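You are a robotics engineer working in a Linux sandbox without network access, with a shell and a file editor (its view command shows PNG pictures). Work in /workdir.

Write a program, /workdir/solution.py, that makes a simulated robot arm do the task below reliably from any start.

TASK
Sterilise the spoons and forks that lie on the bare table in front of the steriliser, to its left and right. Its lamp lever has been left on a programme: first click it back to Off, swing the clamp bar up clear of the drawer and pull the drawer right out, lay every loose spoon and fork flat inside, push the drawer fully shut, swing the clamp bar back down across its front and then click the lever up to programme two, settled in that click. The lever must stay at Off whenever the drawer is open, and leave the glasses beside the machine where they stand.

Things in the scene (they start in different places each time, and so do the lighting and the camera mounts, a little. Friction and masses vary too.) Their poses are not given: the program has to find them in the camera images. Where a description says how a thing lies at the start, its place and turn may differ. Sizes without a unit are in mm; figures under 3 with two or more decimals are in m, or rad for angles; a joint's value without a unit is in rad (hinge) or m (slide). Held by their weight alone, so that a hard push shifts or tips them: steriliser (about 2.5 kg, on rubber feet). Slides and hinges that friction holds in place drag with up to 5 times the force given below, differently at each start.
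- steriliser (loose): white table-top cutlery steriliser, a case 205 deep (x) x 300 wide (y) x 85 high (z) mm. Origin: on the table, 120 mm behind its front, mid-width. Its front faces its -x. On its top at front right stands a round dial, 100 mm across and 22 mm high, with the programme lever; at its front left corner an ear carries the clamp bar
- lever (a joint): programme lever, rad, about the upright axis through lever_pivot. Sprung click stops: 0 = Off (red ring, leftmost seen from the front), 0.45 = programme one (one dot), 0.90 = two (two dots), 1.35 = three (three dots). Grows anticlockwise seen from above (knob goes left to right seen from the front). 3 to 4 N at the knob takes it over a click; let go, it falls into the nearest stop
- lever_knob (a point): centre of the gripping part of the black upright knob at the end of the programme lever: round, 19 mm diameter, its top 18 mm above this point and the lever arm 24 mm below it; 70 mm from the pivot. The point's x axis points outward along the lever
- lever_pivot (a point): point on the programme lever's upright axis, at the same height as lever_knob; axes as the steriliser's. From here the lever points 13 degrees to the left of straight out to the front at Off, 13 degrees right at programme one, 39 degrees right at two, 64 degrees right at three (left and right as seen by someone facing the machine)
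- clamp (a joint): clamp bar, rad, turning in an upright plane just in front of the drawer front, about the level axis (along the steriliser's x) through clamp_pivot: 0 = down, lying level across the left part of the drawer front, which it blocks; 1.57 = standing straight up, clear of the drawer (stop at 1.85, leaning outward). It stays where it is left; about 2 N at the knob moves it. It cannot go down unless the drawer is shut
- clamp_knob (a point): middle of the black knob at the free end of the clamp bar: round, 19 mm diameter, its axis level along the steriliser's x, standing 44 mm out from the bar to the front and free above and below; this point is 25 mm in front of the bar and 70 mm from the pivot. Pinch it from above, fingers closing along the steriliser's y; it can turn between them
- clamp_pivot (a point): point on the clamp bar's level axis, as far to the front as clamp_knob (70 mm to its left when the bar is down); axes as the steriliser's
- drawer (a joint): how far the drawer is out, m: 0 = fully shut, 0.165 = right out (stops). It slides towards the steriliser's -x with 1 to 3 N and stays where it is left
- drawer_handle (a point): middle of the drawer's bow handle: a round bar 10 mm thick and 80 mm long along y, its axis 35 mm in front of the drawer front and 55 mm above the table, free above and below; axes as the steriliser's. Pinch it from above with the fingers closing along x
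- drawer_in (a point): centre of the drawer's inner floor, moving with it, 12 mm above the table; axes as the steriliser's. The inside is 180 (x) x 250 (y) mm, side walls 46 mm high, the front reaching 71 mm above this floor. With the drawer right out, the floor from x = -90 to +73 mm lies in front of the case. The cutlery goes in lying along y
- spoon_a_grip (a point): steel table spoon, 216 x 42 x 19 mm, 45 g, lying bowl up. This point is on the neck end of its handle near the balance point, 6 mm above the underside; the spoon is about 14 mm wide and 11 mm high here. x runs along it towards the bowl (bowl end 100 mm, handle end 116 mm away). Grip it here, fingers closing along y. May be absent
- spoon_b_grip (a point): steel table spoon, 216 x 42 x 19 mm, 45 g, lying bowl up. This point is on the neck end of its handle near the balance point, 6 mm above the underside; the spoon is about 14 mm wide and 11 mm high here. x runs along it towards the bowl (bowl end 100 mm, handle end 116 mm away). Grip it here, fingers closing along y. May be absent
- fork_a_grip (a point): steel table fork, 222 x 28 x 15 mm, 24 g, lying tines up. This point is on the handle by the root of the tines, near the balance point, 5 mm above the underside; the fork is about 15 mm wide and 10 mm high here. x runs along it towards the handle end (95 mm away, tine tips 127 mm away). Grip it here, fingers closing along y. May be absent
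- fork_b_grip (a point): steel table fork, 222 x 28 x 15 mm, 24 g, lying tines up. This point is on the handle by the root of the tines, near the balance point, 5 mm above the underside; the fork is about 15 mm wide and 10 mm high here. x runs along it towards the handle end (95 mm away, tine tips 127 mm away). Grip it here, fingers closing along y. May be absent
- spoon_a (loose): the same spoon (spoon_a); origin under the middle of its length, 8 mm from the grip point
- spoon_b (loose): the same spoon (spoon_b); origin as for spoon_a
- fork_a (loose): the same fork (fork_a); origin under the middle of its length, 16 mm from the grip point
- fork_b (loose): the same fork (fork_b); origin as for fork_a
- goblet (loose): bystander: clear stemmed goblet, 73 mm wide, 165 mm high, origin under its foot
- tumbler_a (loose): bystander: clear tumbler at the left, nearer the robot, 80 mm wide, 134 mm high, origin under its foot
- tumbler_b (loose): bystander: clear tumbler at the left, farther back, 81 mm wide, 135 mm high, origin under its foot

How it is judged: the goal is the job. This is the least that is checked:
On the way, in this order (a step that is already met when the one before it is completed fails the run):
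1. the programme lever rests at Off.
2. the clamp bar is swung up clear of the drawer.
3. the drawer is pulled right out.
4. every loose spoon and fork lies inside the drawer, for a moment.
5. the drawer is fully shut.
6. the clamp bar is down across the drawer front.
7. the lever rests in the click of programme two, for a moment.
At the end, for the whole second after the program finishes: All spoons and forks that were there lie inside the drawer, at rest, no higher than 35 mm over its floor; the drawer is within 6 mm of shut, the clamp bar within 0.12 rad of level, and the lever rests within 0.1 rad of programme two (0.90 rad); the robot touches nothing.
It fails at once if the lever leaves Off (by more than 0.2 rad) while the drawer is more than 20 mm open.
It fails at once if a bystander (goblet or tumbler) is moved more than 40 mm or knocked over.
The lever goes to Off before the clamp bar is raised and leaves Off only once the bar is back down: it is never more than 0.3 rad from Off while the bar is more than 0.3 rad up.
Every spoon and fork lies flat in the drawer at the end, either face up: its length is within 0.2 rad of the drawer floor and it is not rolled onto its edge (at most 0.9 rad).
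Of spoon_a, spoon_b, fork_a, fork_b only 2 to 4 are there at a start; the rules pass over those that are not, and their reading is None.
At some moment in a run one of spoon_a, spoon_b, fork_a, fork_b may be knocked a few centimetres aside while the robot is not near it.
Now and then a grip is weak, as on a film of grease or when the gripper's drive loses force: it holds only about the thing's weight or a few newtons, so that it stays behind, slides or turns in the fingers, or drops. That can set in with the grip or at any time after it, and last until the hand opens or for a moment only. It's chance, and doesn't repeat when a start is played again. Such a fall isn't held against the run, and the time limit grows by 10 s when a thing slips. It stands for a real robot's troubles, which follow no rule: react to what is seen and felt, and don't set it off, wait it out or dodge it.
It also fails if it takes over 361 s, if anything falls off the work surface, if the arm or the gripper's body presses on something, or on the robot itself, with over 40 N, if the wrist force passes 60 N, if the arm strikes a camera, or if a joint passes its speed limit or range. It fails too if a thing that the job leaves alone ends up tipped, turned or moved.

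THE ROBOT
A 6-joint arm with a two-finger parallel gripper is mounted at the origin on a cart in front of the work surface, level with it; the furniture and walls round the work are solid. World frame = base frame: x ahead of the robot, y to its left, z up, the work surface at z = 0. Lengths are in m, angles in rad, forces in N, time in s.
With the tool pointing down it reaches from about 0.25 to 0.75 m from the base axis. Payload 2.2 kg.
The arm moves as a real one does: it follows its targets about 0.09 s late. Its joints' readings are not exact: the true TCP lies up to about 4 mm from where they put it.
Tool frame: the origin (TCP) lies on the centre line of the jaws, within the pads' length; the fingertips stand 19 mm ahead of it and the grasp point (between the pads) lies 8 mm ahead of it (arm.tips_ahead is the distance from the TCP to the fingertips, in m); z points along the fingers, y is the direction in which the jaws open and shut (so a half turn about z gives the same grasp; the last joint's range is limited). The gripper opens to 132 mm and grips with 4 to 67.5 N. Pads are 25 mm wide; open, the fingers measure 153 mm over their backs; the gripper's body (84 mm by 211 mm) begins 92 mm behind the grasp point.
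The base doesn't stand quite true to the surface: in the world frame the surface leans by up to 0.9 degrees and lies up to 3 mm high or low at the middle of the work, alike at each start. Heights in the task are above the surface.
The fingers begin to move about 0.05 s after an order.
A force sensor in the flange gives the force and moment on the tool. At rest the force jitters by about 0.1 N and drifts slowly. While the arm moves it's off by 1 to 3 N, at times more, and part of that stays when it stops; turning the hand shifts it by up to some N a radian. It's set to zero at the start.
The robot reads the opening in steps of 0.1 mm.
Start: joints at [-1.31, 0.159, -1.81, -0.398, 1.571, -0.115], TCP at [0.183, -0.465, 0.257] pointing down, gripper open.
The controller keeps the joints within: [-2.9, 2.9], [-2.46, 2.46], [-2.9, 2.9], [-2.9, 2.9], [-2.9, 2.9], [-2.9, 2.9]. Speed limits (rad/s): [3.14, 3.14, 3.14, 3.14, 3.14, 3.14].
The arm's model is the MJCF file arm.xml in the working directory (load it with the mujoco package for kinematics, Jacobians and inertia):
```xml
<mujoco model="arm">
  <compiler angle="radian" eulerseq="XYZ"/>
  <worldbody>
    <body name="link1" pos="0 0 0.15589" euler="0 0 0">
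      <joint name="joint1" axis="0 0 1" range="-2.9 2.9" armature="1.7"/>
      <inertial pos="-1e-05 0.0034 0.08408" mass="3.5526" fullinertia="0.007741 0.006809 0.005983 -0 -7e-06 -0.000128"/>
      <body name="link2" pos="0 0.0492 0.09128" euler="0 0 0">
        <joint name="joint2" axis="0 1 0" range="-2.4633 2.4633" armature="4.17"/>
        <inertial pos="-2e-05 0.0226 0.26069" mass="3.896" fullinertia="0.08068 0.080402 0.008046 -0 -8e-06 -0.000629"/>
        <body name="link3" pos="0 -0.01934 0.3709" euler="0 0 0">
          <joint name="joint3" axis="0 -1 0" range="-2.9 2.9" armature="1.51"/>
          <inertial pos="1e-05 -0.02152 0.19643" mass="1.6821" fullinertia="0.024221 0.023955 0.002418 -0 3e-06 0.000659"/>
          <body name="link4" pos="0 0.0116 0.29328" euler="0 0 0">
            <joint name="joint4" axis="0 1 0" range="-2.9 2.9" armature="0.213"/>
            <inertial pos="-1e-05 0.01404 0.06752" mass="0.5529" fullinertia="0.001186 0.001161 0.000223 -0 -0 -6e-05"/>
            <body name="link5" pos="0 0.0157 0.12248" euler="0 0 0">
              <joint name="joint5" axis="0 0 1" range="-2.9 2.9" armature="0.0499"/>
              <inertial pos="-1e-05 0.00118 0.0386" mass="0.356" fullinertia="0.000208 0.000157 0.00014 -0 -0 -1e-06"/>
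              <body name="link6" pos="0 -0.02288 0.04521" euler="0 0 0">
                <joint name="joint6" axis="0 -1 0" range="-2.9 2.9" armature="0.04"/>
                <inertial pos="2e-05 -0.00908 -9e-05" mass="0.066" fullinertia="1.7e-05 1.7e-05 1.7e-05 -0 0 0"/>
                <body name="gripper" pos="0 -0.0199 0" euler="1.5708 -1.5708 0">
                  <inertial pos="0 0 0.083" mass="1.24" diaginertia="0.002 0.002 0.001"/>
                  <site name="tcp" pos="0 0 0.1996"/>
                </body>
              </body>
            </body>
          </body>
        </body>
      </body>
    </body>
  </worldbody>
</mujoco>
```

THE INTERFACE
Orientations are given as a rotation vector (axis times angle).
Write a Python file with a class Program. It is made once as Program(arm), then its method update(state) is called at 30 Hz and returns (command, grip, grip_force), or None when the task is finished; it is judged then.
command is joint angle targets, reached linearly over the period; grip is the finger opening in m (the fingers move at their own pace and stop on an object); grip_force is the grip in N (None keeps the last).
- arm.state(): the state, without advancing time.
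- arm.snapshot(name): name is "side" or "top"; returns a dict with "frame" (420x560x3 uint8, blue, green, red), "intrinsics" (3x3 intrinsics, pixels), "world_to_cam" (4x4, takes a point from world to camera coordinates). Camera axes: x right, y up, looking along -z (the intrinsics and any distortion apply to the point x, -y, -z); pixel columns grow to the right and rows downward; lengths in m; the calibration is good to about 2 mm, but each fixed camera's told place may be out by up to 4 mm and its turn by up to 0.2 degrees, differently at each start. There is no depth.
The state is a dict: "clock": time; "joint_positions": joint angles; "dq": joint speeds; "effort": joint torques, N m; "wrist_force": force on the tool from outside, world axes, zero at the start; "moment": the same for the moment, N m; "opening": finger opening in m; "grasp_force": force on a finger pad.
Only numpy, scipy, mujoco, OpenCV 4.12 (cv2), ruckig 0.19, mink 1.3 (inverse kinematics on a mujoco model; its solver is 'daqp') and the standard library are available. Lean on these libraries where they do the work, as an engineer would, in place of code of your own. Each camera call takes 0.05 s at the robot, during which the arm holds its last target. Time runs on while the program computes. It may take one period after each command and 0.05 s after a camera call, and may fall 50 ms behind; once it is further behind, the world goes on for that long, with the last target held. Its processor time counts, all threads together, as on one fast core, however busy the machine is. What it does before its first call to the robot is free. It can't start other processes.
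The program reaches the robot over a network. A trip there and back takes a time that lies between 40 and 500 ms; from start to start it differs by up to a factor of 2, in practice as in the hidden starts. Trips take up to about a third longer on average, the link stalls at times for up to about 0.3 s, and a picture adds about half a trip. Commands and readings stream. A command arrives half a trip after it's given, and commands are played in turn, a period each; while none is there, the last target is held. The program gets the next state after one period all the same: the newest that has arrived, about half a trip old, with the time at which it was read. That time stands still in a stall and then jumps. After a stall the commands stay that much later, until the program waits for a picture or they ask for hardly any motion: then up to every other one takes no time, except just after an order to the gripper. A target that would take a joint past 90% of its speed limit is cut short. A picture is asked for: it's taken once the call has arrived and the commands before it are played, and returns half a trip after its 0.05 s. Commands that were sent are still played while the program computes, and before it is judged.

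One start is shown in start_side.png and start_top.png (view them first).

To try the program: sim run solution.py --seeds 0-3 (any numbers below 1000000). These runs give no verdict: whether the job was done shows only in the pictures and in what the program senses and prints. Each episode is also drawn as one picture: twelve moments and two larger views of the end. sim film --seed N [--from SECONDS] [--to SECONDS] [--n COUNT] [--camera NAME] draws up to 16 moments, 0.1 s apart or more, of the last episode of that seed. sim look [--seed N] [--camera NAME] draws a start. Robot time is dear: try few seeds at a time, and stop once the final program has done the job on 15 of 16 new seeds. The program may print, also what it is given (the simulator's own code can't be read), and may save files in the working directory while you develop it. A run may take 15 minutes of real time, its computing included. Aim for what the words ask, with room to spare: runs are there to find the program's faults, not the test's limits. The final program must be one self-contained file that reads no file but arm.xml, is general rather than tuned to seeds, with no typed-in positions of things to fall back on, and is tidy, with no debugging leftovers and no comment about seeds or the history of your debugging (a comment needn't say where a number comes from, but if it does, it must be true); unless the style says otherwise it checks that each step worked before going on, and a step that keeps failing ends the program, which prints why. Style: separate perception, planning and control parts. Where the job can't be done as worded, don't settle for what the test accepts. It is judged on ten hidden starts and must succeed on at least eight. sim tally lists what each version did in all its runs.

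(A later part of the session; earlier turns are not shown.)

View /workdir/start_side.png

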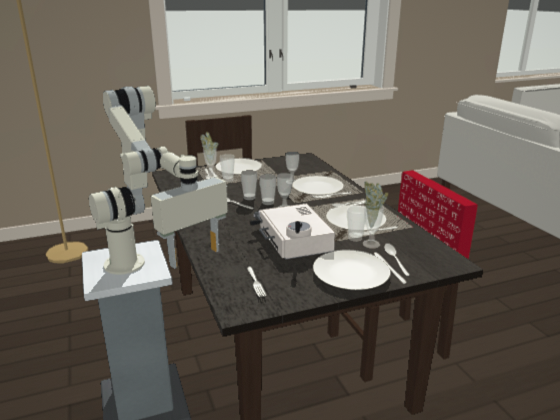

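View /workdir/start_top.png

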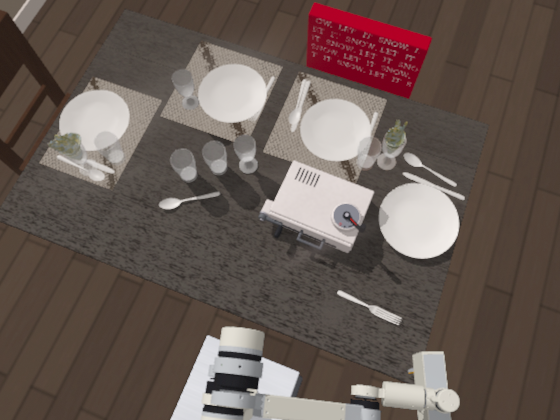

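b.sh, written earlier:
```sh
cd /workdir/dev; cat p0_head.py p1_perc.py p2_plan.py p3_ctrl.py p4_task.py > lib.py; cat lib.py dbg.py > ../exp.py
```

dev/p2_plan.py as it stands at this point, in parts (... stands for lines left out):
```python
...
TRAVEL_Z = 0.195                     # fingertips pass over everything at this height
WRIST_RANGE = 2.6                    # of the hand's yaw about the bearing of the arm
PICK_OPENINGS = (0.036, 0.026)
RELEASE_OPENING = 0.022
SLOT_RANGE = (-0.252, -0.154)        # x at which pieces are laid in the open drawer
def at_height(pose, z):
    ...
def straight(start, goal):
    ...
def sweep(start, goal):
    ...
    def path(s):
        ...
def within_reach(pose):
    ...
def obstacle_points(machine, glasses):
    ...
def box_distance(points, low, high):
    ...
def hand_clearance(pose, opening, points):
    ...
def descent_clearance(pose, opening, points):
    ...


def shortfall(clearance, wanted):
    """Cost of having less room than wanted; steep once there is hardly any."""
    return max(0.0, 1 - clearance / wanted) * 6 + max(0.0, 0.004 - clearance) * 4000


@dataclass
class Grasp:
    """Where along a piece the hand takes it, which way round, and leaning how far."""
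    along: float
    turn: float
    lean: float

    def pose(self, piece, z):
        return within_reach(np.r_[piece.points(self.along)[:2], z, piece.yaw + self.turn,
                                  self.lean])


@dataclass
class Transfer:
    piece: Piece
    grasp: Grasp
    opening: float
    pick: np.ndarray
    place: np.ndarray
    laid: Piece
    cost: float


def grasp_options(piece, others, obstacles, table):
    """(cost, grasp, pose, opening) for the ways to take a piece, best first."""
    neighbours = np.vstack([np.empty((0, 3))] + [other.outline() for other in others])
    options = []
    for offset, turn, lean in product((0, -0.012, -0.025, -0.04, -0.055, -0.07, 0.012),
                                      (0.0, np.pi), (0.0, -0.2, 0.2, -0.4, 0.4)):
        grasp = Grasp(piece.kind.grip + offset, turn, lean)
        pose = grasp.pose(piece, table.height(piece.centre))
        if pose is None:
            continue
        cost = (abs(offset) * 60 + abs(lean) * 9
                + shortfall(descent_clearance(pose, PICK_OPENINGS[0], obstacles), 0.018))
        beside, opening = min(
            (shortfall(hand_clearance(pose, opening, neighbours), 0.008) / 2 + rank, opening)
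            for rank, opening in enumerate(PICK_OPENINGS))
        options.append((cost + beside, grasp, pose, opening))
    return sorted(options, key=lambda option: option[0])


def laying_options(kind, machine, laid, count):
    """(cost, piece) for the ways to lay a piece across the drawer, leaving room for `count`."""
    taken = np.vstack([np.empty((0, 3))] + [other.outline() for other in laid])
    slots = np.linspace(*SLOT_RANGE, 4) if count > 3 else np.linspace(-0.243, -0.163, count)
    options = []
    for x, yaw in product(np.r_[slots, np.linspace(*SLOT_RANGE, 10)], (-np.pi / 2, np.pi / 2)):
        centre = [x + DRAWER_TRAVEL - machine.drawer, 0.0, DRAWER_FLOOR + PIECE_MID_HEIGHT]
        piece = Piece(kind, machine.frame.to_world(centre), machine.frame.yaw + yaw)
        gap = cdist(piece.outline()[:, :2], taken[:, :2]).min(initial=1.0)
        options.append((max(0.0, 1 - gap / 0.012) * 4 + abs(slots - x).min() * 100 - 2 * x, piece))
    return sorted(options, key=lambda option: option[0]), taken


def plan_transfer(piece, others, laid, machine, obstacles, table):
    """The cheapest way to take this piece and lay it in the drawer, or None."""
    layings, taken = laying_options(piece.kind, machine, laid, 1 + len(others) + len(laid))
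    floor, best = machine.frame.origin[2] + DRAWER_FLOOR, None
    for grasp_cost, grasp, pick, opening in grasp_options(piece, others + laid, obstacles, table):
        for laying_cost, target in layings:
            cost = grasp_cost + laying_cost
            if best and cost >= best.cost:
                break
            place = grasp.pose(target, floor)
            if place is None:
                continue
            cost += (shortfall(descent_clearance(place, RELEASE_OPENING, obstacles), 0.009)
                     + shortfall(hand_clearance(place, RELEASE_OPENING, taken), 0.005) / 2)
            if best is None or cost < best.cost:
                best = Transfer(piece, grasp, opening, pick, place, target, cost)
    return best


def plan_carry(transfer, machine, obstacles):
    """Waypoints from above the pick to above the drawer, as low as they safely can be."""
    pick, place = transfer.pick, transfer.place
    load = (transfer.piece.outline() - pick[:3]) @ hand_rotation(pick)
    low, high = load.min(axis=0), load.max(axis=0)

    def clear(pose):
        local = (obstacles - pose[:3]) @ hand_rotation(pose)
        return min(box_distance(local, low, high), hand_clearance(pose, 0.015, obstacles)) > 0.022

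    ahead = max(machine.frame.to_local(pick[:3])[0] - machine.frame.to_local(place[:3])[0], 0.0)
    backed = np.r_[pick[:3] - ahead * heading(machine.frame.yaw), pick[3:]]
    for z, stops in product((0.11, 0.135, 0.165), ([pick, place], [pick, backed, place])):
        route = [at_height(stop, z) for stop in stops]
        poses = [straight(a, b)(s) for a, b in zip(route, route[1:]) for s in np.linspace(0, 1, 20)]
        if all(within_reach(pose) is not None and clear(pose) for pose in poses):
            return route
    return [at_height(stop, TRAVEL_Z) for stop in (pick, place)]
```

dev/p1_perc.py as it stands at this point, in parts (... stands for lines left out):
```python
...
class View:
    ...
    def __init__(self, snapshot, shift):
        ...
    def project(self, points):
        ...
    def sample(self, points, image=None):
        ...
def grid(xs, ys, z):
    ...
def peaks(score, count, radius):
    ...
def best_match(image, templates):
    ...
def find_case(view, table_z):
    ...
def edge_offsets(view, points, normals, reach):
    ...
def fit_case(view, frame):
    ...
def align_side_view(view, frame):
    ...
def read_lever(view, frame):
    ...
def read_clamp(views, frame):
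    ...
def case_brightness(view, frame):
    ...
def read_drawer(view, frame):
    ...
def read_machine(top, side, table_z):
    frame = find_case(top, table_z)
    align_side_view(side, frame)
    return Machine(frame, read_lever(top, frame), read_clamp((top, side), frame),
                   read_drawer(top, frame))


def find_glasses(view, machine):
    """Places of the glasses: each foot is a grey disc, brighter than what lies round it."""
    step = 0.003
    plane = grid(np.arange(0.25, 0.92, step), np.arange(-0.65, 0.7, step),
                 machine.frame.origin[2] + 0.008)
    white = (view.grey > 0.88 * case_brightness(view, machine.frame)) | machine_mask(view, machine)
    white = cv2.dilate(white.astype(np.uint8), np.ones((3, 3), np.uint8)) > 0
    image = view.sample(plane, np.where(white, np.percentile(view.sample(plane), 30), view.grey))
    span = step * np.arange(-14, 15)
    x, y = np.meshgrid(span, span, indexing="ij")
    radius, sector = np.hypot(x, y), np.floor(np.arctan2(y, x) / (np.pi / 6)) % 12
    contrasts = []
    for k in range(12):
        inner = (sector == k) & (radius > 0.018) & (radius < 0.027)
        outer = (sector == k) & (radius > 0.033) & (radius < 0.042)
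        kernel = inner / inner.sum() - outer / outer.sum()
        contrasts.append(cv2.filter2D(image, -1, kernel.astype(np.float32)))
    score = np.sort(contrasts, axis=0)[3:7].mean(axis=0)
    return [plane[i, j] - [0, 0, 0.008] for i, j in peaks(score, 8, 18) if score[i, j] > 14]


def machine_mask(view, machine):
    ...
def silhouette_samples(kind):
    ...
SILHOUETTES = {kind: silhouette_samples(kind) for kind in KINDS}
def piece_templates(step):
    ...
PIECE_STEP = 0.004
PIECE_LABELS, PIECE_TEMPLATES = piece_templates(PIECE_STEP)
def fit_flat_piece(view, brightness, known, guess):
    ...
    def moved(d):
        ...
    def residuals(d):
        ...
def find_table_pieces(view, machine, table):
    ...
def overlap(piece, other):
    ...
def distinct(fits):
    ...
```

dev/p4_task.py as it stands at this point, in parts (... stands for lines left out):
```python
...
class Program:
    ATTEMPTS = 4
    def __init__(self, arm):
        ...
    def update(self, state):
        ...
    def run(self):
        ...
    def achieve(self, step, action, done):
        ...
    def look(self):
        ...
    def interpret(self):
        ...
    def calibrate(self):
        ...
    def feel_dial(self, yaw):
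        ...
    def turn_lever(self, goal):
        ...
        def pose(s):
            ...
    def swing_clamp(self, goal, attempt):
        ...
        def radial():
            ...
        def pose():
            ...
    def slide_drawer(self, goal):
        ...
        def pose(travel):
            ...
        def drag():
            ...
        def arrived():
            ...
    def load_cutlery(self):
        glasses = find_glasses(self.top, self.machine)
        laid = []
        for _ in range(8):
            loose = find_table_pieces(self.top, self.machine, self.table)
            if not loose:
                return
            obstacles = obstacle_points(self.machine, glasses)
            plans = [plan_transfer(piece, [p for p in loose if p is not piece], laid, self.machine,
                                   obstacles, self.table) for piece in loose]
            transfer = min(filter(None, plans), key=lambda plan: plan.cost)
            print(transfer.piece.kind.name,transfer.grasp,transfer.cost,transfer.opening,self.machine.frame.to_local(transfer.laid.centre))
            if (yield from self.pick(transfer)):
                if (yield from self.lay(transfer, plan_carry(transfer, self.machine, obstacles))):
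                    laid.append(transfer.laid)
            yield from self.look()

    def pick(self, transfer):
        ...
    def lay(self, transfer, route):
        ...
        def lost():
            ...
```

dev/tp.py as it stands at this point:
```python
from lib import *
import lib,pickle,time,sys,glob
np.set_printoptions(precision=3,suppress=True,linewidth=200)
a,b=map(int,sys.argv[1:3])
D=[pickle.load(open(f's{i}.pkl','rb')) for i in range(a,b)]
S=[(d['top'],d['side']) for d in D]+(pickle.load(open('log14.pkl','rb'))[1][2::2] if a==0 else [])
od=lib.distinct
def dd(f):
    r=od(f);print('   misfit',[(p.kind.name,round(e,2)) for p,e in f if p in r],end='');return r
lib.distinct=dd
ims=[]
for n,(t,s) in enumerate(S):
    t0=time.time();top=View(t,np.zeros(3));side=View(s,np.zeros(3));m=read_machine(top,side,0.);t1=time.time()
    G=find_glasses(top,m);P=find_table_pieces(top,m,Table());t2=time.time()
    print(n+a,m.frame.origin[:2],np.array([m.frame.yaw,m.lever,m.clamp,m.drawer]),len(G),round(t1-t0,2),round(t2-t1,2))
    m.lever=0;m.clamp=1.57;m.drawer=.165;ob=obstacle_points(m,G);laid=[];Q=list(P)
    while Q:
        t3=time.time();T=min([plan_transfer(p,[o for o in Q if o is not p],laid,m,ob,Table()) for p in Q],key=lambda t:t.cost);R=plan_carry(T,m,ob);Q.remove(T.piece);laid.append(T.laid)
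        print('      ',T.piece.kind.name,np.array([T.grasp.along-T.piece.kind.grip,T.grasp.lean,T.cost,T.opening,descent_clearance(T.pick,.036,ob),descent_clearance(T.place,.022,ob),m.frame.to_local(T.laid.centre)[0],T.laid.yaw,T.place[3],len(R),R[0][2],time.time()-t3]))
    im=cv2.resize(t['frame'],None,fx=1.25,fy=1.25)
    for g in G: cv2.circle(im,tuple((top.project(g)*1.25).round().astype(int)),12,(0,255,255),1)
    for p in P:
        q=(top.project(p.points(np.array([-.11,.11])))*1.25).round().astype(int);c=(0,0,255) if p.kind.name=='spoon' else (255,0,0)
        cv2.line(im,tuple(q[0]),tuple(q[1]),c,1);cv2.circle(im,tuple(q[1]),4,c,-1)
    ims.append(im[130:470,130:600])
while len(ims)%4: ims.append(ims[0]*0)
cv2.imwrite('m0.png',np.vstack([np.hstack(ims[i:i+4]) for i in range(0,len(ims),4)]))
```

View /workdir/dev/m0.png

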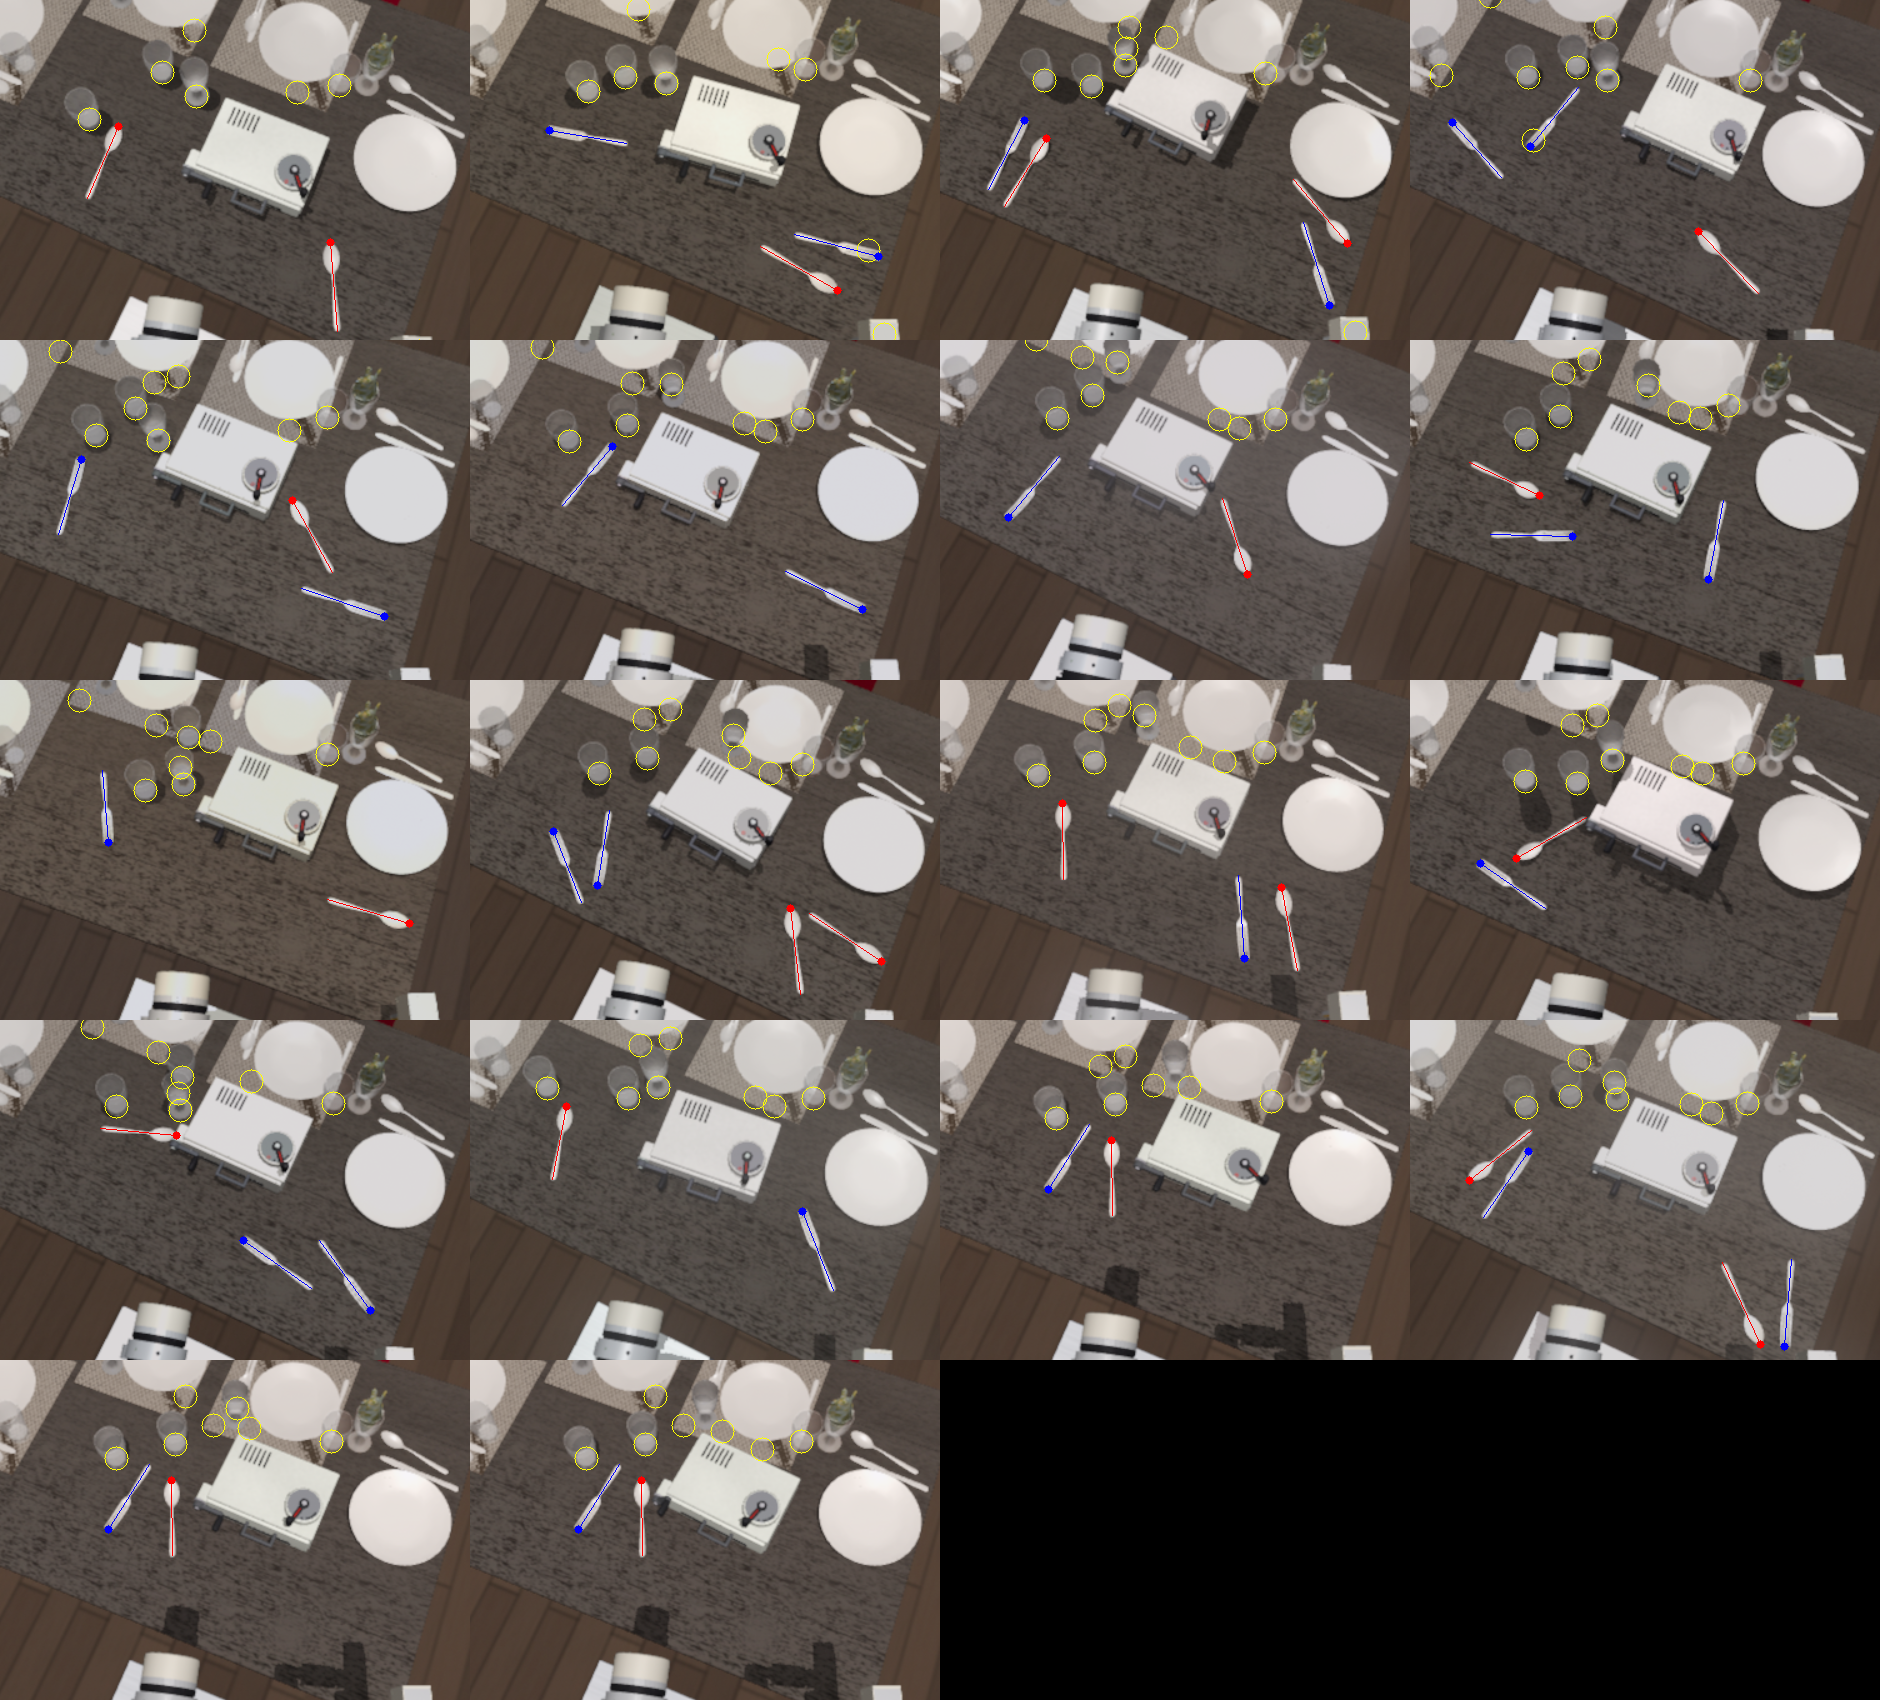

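```bash
cd /workdir/dev; python - <<'E'
s=open('p2_plan.py').read()
a=s.index('@dataclass\nclass Grasp');b=s.index('def laying_options')
s=s[:a]+'''@dataclass
class Grasp:
    """How the hand takes a piece.

    `offset` is from the balance point towards the head and `turn` is 0 or half a turn. With a
    `skew` the hand comes down askew and the closing jaws swing the piece into line.
    """
    offset: float
    turn: float
    lean: float
    skew: float

    @property
    def awkwardness(self):
        return 70 * abs(self.offset) + 9 * abs(self.lean) + 7 * abs(self.skew)

    def pose(self, piece, z, skew=0.0):
        point = piece.points(piece.kind.grip + self.offset)
        return within_reach(np.r_[point[:2], z, piece.yaw + self.turn + skew, self.lean])

    def held(self, piece):
        """The piece as it lies once the jaws have closed."""
        along = piece.kind.grip + self.offset
        swung = Piece(piece.kind, piece.points(along), piece.yaw + self.skew, piece.slope)
        return Piece(piece.kind, swung.points(-along), swung.yaw, piece.slope)


GRASPS = sorted((Grasp(*values) for values in product(
    (0, -0.012, 0.012, -0.025, -0.04, -0.055, -0.07), (0.0, np.pi), (0.0, -0.2, 0.2, -0.4, 0.4),
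    (0.0, -0.2, 0.2, -0.4, 0.4))), key=lambda grasp: grasp.awkwardness)


@dataclass
class Transfer:
    piece: Piece
    grasp: Grasp
    opening: float
    pick: np.ndarray
    place: np.ndarray
    laid: Piece
    crowding: float
    cost: float


def outlines(pieces):
    return np.vstack([np.empty((0, 3))] + [piece.outline() for piece in pieces])


'''+s[b:]
a=s.index('def plan_transfer');b=s.index('def plan_carry')
s=s[:a]+'''def plan_transfer(piece, others, laid, machine, obstacles, table):
    """The cheapest way to take this piece and lay it in the drawer, or None."""
    taken, neighbours = outlines(laid), outlines(others + laid)
    layings = laying_options(piece.kind, machine, taken, 1 + len(others) + len(laid))
    floor, best = machine.frame.origin[2] + DRAWER_FLOOR, None
    nearby = obstacles[np.linalg.norm((obstacles - piece.centre)[:, :2], axis=1) < 0.25]
    for grasp in GRASPS:
        bound = (best.cost if best else np.inf) - layings[0][0]
        if grasp.awkwardness >= bound:
            break
        pick = grasp.pose(piece, table.height(piece.centre), grasp.skew)
        if pick is None:
            continue
        extra = 0.04 * abs(grasp.skew)
        crowding, opening = min(
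            (shortfall(hand_clearance(pick, opening + extra, neighbours), 0.008) / 2 + rank,
             opening + extra) for rank, opening in enumerate(PICK_OPENINGS))
        pick_cost = (grasp.awkwardness + crowding
                     + shortfall(descent_clearance(pick, opening, nearby), 0.018))
        if grasp.skew and pick_cost < bound:
            swung = grasp.held(piece).outline()[:, :2]
            pick_cost += shortfall(cdist(swung, nearby[:, :2]).min(initial=1.0) - 0.008, 0.01)
        for laying_cost, target in layings:
            cost = pick_cost + laying_cost
            if best and cost >= best.cost:
                break
            place = grasp.pose(target, floor)
            if place is None:
                continue
            cost += (shortfall(descent_clearance(place, RELEASE_OPENING, obstacles), 0.009)
                     + shortfall(hand_clearance(place, RELEASE_OPENING, taken), 0.005) / 2)
            if best is None or cost < best.cost:
                best = Transfer(piece, grasp, opening, pick, place, target, crowding, cost)
    return best


def next_transfer(loose, laid, machine, obstacles, table):
    """Of the pieces that no other crowds, the most awkward, while the drawer has most room."""
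    plans = [plan_transfer(piece, [p for p in loose if p is not piece], laid, machine,
                           obstacles, table) for piece in loose]
    plans = [plan for plan in plans if plan and plan.cost < 40]
    if not plans:
        raise Failure("the hand cannot get at the remaining cutlery without hitting something")
    return min(plans, key=lambda plan: (round(plan.crowding), -plan.cost))


'''+s[b:]
s=s.replace('''def laying_options(kind, machine, laid, count):''','''def laying_options(kind, machine, taken, count):''').replace('''    taken = np.vstack([np.empty((0, 3))] + [other.outline() for other in laid])
''','').replace("key=lambda option: option[0]), taken","key=lambda option: option[0])")
s=s.replace("(transfer.piece.outline() - pick[:3])","(transfer.grasp.held(transfer.piece).outline() - pick[:3])").replace("obstacles)) > 0.022","obstacles)) > 0.018")
a=s.index('    ahead = max(');b=s.index('        route = [at_height')
s=s[:a]+'''    def drawn_back(pose):
        excess = machine.frame.to_local(pose[:3])[0] - SLOT_RANGE[0] - 0.02
        return pose - np.r_[max(excess, 0.0) * heading(machine.frame.yaw), 0, 0]

    routes = ([pick, place], [pick, drawn_back(place), place],
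              [pick, drawn_back(pick), drawn_back(place), place])
    for z, stops in product((0.085, 0.11, 0.15), routes):
'''+s[b:]
open('p2_plan.py','w').write(s)
s=open('p1_perc.py').read()
s=s.replace("def find_glasses(view, machine):","def find_glasses(view, machine, pieces):")
s=s.replace("np.arange(-0.65, 0.7, step),","np.arange(-0.4, 0.7, step),").replace("peaks(score, 8, 18)","peaks(score, 14, 20)")
s=s.replace('''    white = cv2.dilate(white.astype(np.uint8), np.ones((3, 3), np.uint8)) > 0
''','''    white = white.astype(np.uint8)
    for piece in pieces:
        hull = cv2.convexHull(np.round(view.project(piece.outline())).astype(np.int32))
        cv2.fillConvexPoly(white, hull, 1)
    white = cv2.dilate(white, np.ones((3, 3), np.uint8)) > 0
''')
open('p1_perc.py','w').write(s)
s=open('p4_task.py').read()
s=s.replace('''        glasses = find_glasses(self.top, self.machine)
''','').replace("(self.machine, glasses)","(self.machine, find_glasses(self.top, self.machine, loose))")
a=s.index("            plans = [plan");b=s.index("            print(transfer.piece")
s=s[:a]+"            transfer = next_transfer(loose, laid, self.machine, obstacles, self.table)\n"+s[b:]
open('p4_task.py','w').write(s)
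s=open('tp.py').read()
s=s.replace("G=find_glasses(top,m);P=find_table_pieces(top,m,Table())","P=find_table_pieces(top,m,Table());G=find_glasses(top,m,P)").replace("min([plan_transfer(p,[o for o in Q if o is not p],laid,m,ob,Table()) for p in Q],key=lambda t:t.cost)","next_transfer(Q,laid,m,ob,Table())").replace("T.grasp.along-T.piece.kind.grip,","T.grasp.offset,T.grasp.skew,")
open('tp.py','w').write(s)
E
sh b.sh; python tp.py 0 16 | sed 's/np.float64//g' | cut -c1-130; cd ..; sim run exp.py --seeds 14
```

```text
   misfit [('spoon', (0.08)), ('spoon', (0.07))]0 [ 0.639 -0.007] [ 0.014  0.9   -0.02   0.001] 14 0.08 1.45
       spoon [-0.012  0.     0.     1.326  0.036  0.024  0.022 -0.243 -1.556 -1.556  4.     0.11   0.139]
       spoon [ 0.     0.     0.     0.326  0.036  0.046  0.011 -0.163  1.585  1.585  2.     0.11   0.074]
   misfit [('fork', (0.13)), ('spoon', (0.09)), ('fork', (0.12))]1 [ 0.675 -0.004] [ 0.098  0.893 -0.07   0.001] 13 0.07 0.79
       fork [-0.025  0.     0.2    3.876  0.036  0.018  0.02  -0.163 -1.473  1.669  2.     0.195  0.226]
       spoon [ 0.     0.     0.     0.486  0.036  0.06   0.022 -0.243 -1.473 -1.473  2.     0.11   0.034]
       fork [ 0.     0.     0.     2.482  0.036  0.115  0.019 -0.203 -1.473 -1.473  2.     0.085  0.061]
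   misfit [('spoon', (0.07)), ('fork', (0.11)), ('fork', (0.11)), ('spoon', (0.08))]2 [0.746 0.087] [-0.094  0.468 -0.04   0.   ] 
       spoon [ 0.     0.     0.     0.308  0.036  1.     0.011 -0.154  1.477  1.477  4.     0.11   0.138]
       spoon [ 0.     0.     0.     0.439  0.036  0.064  0.019 -0.219 -1.665 -1.665  2.     0.11   0.067]
       fork [ 0.     0.     0.     3.075  0.036  1.     0.013 -0.252  1.477  1.477  2.     0.11   0.077]
       fork [ 0.     0.     0.     3.846  0.036  1.     0.019 -0.187 -1.665 -1.665  2.     0.11   0.065]
   misfit [('spoon', (0.07)), ('fork', (0.1)), ('fork', (0.13))]3 [ 0.743 -0.045] [-0.018  0.894 -0.04  -0.   ] 14 0.07 0.86
       fork [ 0.012  0.2   -0.2    4.762  0.044  0.019  0.009 -0.163  1.552 -1.589  2.     0.195  0.216]
       spoon [ 0.     0.     0.     0.486  0.036  0.041  0.022 -0.243 -1.589 -1.589  2.     0.11   0.036]
       fork [ 0.     0.     0.2    2.551  0.036  0.148  0.009 -0.203  1.552  1.552  3.     0.15   0.193]
   misfit [('spoon', (0.06)), ('fork', (0.09)), ('fork', (0.1))]4 [0.701 0.08 ] [-0.058  0.429 -0.03  -0.001] 14 0.08 1.37
       spoon [ 0.     0.     0.     0.326  0.036  0.047  0.011 -0.163  1.513  1.513  4.     0.085  0.081]
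       fork [ 0.     0.     0.     0.486  0.036  1.     0.021 -0.243 -1.629 -1.629  2.     0.085  0.031]
       fork [ 0.     0.     0.     0.641  0.036  0.104  0.019 -0.203 -1.629 -1.629  2.     0.11   0.071]
   misfit [('fork', (0.1)), ('fork', (0.11))]5 [0.663 0.101] [-0.052  0.423 -0.07   0.001] 13 0.07 0.99
       fork [-0.04   0.     0.2    4.926  0.036  0.02   0.02  -0.163 -1.623  1.519  2.     0.195  0.312]
       fork [ 0.     0.     0.     0.486  0.036  1.     0.022 -0.243 -1.623 -1.623  2.     0.085  0.024]
   misfit [('spoon', (0.07)), ('fork', (0.11))]6 [0.68  0.104] [-0.027  1.359 -0.05   0.001] 9 0.07 0.84
       spoon [ 0.     0.     0.     0.326  0.036  0.045  0.011 -0.163  1.544  1.544  4.     0.11   0.083]
       fork [ 0.     0.     0.     0.486  0.036  0.029  0.022 -0.243 -1.598 -1.598  2.     0.11   0.054]
   misfit [('spoon', (0.07)), ('fork', (0.1)), ('fork', (0.11))]7 [0.675 0.064] [-0.089  0.887 -0.06   0.001] 11 0.07 0.98
       spoon [ 0.012 -0.4   -0.2    7.069  0.052  0.014  0.02  -0.203  1.482 -1.66   2.     0.195  0.507]
       fork [ 0.012  0.2    0.     2.961  0.044  0.018  0.022 -0.243 -1.66  -1.66   4.     0.11   0.121]
       fork [ 0.     0.     0.     0.561  0.036  0.03   0.019 -0.163 -1.66  -1.66   2.     0.11   0.028]
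   misfit [('spoon', (0.06)), ('fork', (0.11))]8 [ 0.724 -0.026] [-0.064  0.433 -0.04   0.   ] 10 0.07 1.24
       fork [ 0.    -0.4    0.4    7.785  0.052  0.021  0.008 -0.243  1.507  1.507  2.     0.195  0.359]
       spoon [ 0.     0.     0.     0.326  0.036  0.14   0.011 -0.163  1.507  1.507  3.     0.11   0.088]
   misfit [('spoon', (0.06)), ('fork', (0.09)), ('spoon', (0.06)), ('fork', (0.1))]9 [0.703 0.044] [-0.094  1.341 -0.07   0.   ] 1
       fork [ 0.012 -0.2    0.     2.679  0.044  0.02   0.02  -0.219 -1.665  1.477  2.     0.11   0.09 ]
       spoon [ 0.     0.     0.     0.308  0.036  1.     0.011 -0.154  1.477  1.477  4.     0.11   0.126]
       spoon [ 0.     0.     0.     3.575  0.036  0.179  0.013 -0.252  1.477  1.477  2.     0.11   0.093]
       fork [ 0.     0.     0.     2.944  0.036  0.051  0.019 -0.187 -1.665 -1.665  2.     0.11   0.06 ]
   misfit [('spoon', (0.08)), ('spoon', (0.07)), ('fork', (0.12))]10 [0.703 0.041] [-0.083  0.898 -0.04  -0.   ] 10 0.07 0.98
       spoon [-0.012 -0.4    0.     4.126  0.052  0.02   0.022 -0.243 -1.653 -1.653  2.     0.11   0.112]
       spoon [ 0.     0.     0.     0.326  0.036  1.     0.011 -0.163  1.488  1.488  3.     0.085  0.054]
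       fork [ 0.     0.     0.     2.482  0.036  0.029  0.019 -0.203 -1.653 -1.653  2.     0.085  0.026]
   misfit [('fork', (0.12)), ('spoon', (0.12))]11 [0.686 0.018] [-0.044  1.34  -0.1   -0.001] 14 0.07 1.18
       spoon [ 0.     0.     0.     0.326  0.036  0.021  0.011 -0.163  1.527 -1.615  4.     0.11   0.09 ]
       fork [ 0.     0.     0.     0.486  0.036  0.071  0.022 -0.243 -1.615 -1.615  2.     0.11   0.066]
   misfit [('fork', (0.1)), ('spoon', (0.09)), ('fork', (0.11))]12 [0.728 0.057] [-0.013  0.897 -0.05   0.   ] 9 0.07 0.99
       spoon [ 0.012  0.     0.     5.016  0.036  0.006  0.021 -0.163  1.558 -1.584  2.     0.195  0.157]
       fork [ 0.     0.     0.     0.486  0.036  0.054  0.022 -0.243 -1.584 -1.584  2.     0.11   0.029]
       fork [ 0.     0.     0.     0.641  0.036  1.     0.019 -0.203 -1.584 -1.584  2.     0.085  0.022]
   misfit [('spoon', (0.07)), ('fork', (0.09))]13 [0.673 0.063] [ 0.094  0.44  -0.07   0.   ] 10 0.07 0.71
       spoon [ 0.     0.     0.     0.326  0.036  0.074  0.011 -0.163  1.665  1.665  4.     0.11   0.119]
       fork [ 0.     0.     0.     0.486  0.036  1.     0.022 -0.243 -1.477 -1.477  2.     0.11   0.059]
   misfit [('spoon', (0.07)), ('fork', (0.12))]14 [ 0.713 -0.017] [-0.032  1.369 -0.04  -0.   ] 12 0.07 1.05
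       spoon [ 0.012  0.2    0.4    8.763  0.044  0.013  0.007 -0.163  1.539  1.539  2.     0.195  0.32 ]
       fork [ 0.012  0.     0.2    3.126  0.036  0.018  0.014 -0.243 -1.603 -1.603  2.     0.195  0.15 ]
   misfit [('spoon', (0.06)), ('spoon', (0.07)), ('fork', (0.11)), ('fork', (0.11))]15 [0.682 0.018] [ 0.015  0.901 -0.08   0.001]
       spoon [ 0.     0.     0.     0.308  0.036  0.097  0.011 -0.154  1.586  1.586  3.     0.11   0.09 ]
       spoon [ 0.     0.     0.     0.439  0.036  0.051  0.019 -0.219 -1.556 -1.556  4.     0.11   0.119]
       fork [ 0.     0.     0.     3.075  0.036  1.     0.012 -0.252  1.586  1.586  2.     0.11   0.068]
       fork [ 0.     0.     0.     3.846  0.036  1.     0.019 -0.187 -1.556 -1.556  3.     0.11   0.091]
   misfit [('spoon', (0.07)), ('fork', (0.12))]16 [ 0.712 -0.017] [-0.037 -0.05  -0.03  -0.001] 13 0.07 1.21
       spoon [ 0.012  0.2    0.4    8.818  0.044  0.013  0.007 -0.163  1.534  1.534  2.     0.195  0.332]
       fork [ 0.012  0.     0.2    3.126  0.036  0.018  0.014 -0.243 -1.608 -1.608  2.     0.195  0.159]
   misfit [('spoon', (0.08)), ('fork', (0.12))]17 [0.701 0.008] [-0.104 -0.041  0.96  -0.001] 13 0.07 0.88
       spoon [-0.07   0.     0.    26.648  0.036  0.     0.021 -0.163 -1.675 -1.675  3.     0.11   0.394]
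       fork [ 0.012  0.     0.2    3.126  0.036  0.018  0.014 -0.243 -1.675 -1.675  2.     0.195  0.153]
seed 14: ran (171.06 s, 2.62 s of it while the program computed)
  peaks (forces smoothed over 0.04 s; joint_speed as a share of its limit): {'wrist_N': 28.49, 'joint_speed': 0.57}
  printed:
    t=0.3 [ 0.7134 -0.0173  0.    ] [-0.0322  1.37   -0.04   -0.0005] [0. 0.]
    t=8.3 [ 0.7146 -0.017  -0.0027] [-0.0327  1.3696 -0.04   -0.0005] [0. 0.]
    t=15.3 [ 0.7152 -0.0189 -0.0027] [-0.0326  1.3688 -0.04    0.    ] [ 0.0006 -0.0019]
    t=22.9 [ 0.7145 -0.0191 -0.0027] [-0.0326  1.369  -0.04    0.    ] [-0.0001 -0.0021]
    t=32.4 [ 0.7216 -0.0509 -0.0027] [-0.0797  1.3422 -0.04    0.0005] [-0.0001 -0.0021]
    Attempt 1 to turn the lever to Off fell short.
    t=42.0 [ 0.7216 -0.0509 -0.0027] [-0.0798 -0.041  -0.04    0.0005] [-0.0001 -0.0021]
    t=60.1 [ 0.7219 -0.0503 -0.0027] [-0.0844 -0.0397  1.62    0.    ] [-0.0001 -0.0021]
    t=74.9 [ 0.7202 -0.0503 -0.0027] [-0.0834 -0.0433  1.62    0.1645] [-0.0001 -0.0021]
    spoon Grasp(offset=0.012, turn=0.0, lean=0.2, skew=0.4) 7.163468655686681 0.052 [-0.1625 -0.      0.019 ]
     contact 5.9704217337305104e-05 -0.00020639946639925593
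     held 0.008774 [ 0.0001 -0.0001 -0.0012 -0.0006 -0.0003]
     route 2 0.195
     floor 0.012019652213148862 0.011793600533600748 0.008774
    t=100.5 [ 0.7202 -0.0503 -0.0027] [-0.0836 -0.0429  1.62    0.164 ] [-0.0001 -0.0021]
    fork Grasp(offset=0, turn=3.141592653589793, lean=0.0, skew=0.0) 0.486 0.036 [-0.242  0.     0.019]
     contact -0.002500199626497914 -0.0022975601845645144
     held 0.007169 [ 0.0005 -0.001  -0.0012 -0.0008 -0.0011]
     route 2 0.195
     floor 0.010278726864664033 0.009310233898662482 0.007062
    t=126.5 [ 0.7201 -0.0503 -0.0027] [-0.0831 -0.0432  1.62    0.1635] [-0.0001 -0.0021]
    t=142.2 [ 0.7224 -0.0504 -0.0027] [-0.0835 -0.0398  1.62   -0.0005] [-0.0001 -0.0021]
    t=160.2 [ 0.7223 -0.0506 -0.0027] [-0.0807 -0.0386 -0.04    0.    ] [-0.0001 -0.0021]
    t=169.3 [ 0.7223 -0.0506 -0.0027] [-0.0806  0.8767 -0.04    0.    ] [-0.0001 -0.0021]
    Done: the cutlery is loaded and programme two is selected.
    saved 0
seed 14 drawn, picture: /workdir/pics/film_20_14.png
1 run
```

```bash
cd /workdir/dev; cat > r.py <<'E'
import pickle,numpy as np,sys,cv2
np.set_printoptions(precision=1,suppress=True,linewidth=200)
L,P,F=pickle.load(open(f'r{sys.argv[1]}.pkl','rb'))
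for l in [l for l in L if l[0]=='clamp'][::14]: print(round(l[1],2),l[2],l[3]*1e3,l[4]*1e3,round(l[5]*1e3,1))
for l in [l for l in L if l[0]=='drawer'][::12]: print(l[1],l[2]*1e3,round(l[3]*1e3,1))
f=np.array([np.linalg.norm(x[1]) for x in F]);t=np.array([x[0] for x in F])
print([(int(k),round(float(f[(t>=k)&(t<k+2)].max()))) for k in np.arange(0,t[-1]-2,2) if ((t>=k)&(t<k+2)).any() and f[(t>=k)&(t<k+2)].max()>15])
E
python r.py 0; python - <<'E'
import pickle,numpy as np,cv2
L,P,F=pickle.load(open('r0.pkl','rb'))
cv2.imwrite('m0.png',np.vstack([np.hstack([cv2.resize(P[i][0][k]['frame'][(170,170)[k]:(310,310)[k],(245,210)[k]:(385,350)[k]],None,fx=4.5,fy=4.5,interpolation=cv2.INTER_CUBIC) for i in (7,8,9)]) for k in (0,1)]))
E
```

View /workdir/dev/m0.png

```text
0.0 [-0.1 -5.2 -0.4] [0. 0.] [-166.6   95.1   28.4] 18.0
0.1 [ 6.6 -1.6 -7.4] [0.7 0.7] [-167.4   95.2   31.9] 18.0
0.2 [-1.3 -0.7 -7.9] [1.4 0.7] [-166.9   95.7   39.7] 17.9
0.3 [-4.  -2.5 -7.6] [0.7 0.7] [-165.5   98.3   48.9] 17.9
0.4 [-2.6 -2.3 -8.1] [0.1 0.6] [-165.4  100.8   57.4] 18.0
0.5 [ 1.  -1.9 -9.7] [-0.   0.2] [-165.5  103.8   64.7] 18.2
0.6 [ 1.4 -3.  -7. ] [ 0.2 -0.2] [-165.5  107.4   71.7] 18.5
0.7 [ 1.5 -4.9 -6.5] [ 0.5 -0.2] [-165.4  111.4   78.2] 18.7
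0.8 [ 0.5 -5.1 -5.5] [ 0.7 -0.4] [-165.3  116.    84.3] 18.8
0.9 [ 1.1 -5.3 -5.4] [ 0.8 -0.4] [-165.2  120.9   89.8] 18.7
1.0 [ 0.7 -5.7 -4.8] [ 0.9 -0.7] [-165.1  126.6   95.1] 18.7
1.1 [-1.5 -5.3 -3.4] [ 0.9 -0.9] [-164.9  132.9   99.7] 19.6
1.2 [ 0.8 -4.8 -4.4] [ 0.8 -1.1] [-164.9  139.2  103.7] 19.6
1.3 [-0.1 -5.2 -2.2] [ 0.8 -1.4] [-164.8  145.7  106.9] 19.6
1.4 [ 0.4 -6.2 -2.7] [ 0.9 -1.7] [-164.7  152.2  109.4] 19.6
1.5 [ 0.2 -5.3 -4.5] [ 0.9 -2.1] [-164.6  158.3  111.3] 19.6
1.6 [ 1.3 -4.6 -6.9] [ 1.2 -3.1] [-164.7  164.8  113.2] 19.6
1.53 [-0.6  3.1  3.2] [-0.2  0.5] [-166.4  168.2  105.6] 19.6
1.43 [-1.3  7.3  5.2] [-0.6  1.4] [-166.4  163.3  106.2] 20.3
1.33 [-0.3  6.6  4.9] [-0.7  2.1] [-166.5  155.5  106.8] 20.3
1.23 [-0.6  6.4  4.9] [-0.8  2.6] [-166.6  148.2  106.5] 20.3
1.13 [-0.5  5.8  5. ] [-1.   3.1] [-166.6  141.1  105.4] 20.3
1.03 [-0.   5.5  3.8] [-1.1  3.4] [-166.7  134.2  103.6] 20.3
0.93 [ 1.1  9.1 -1. ] [-0.9  3. ] [-167.   128.6  101.6] 18.6
0.83 [-6.   5.3  7.6] [-1.3  2.4] [-166.8  123.1   98.2] 18.6
0.73 [-3.4  6.3  7. ] [-2.2  2.6] [-166.9  117.7   93. ] 18.7
0.63 [-2.8  5.9  7.6] [-2.8  2.6] [-167.   112.7   87. ] 18.7
0.53 [-2.3  3.8  7.3] [-3.3  2.6] [-167.1  107.9   80.3] 18.7
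0.43 [-1.3  3.5  6.4] [-3.6  2.6] [-167.2  104.    73.4] 18.6
0.33 [-1.6  2.7  7.7] [-3.9  2.7] [-167.3  100.6   66. ] 18.6
0.23 [-1.   1.2  7.5] [-4.   2.7] [-167.3   97.8   57.9] 18.6
0.13 [-1.1  0.9  7.3] [-4.2  2.8] [-167.4   95.9   50.4] 18.6
0.03 [-1.4  0.3  7.3] [-4.4  2.7] [-167.4   94.7   42.7] 18.5
-0.07 [ 0.4 -0.8  6.6] [-4.5  2.7] [-167.5   94.2   34.2] 18.3
[ 0.3 -0.  -0.2] [-165.9   -0.    42. ] 11.0
[ 2.8 -1.6 -1. ] [-169.     0.1   42.1] 11.0
[ 2.6 -1.5  0.3] [-193.1    2.1   42.3] 11.0
[2.5 1.4 0.1] [-216.6    1.2   42. ] 11.0
[1.5 2.4 0.2] [-240.8    0.3   42. ] 11.0
[ 2.9  2.6 -0.4] [-263.5    0.1   42. ] 11.0
[2.9 2.6 1.2] [-288.1    0.    42.1] 11.0
[1.9 3.  0.5] [-310.9   -0.1   42.1] 11.0
[1.5 2.4 0.6] [-325.1   -0.2   42. ] 11.0
[1.9 1.3 0.8] [-327.2   -0.1   42. ] 11.0
[2. 3. 1.] [-329.5   -0.2   42. ] 11.0
[3.3 2.  0. ] [-331.9   -0.1   42. ] 11.0
[-0.2  0.2 -0.4] [-329.5   -0.3   42. ] 11.0
[-1.9  1.6 -0.7] [-320.    -0.9   41.7] 11.0
[-1.5 -2.5 -1. ] [-295.7   -0.4   41.9] 11.0
[-1.3 -1.9 -1.7] [-271.9   -0.1   42. ] 11.0
[-2.  -1.8 -1.6] [-247.6   -0.    42. ] 11.0
[-2.5 -2.6 -1.8] [-224.3   -0.    42. ] 11.0
[-2.3 -0.9 -1.3] [-201.1   -0.    42. ] 11.0
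[-2.1 -1.3 -1.2] [-177.   -0.   42.] 11.0
[-1.2 -1.3 -1.1] [-171.8    0.    42. ] 11.0
[-1.6 -1.  -0.3] [-169.4    0.    42. ] 11.0
[-1.  -1.  -0.8] [-167.1    0.    42. ] 11.0
[-7.9 -1.2  5.8] [-165.2   -0.    41.8] 11.1
[-18.7  -1.7  15. ] [-164.7    0.1   41.6] 11.2
[(22, 22), (24, 28), (136, 15), (138, 29), (156, 17)]
```

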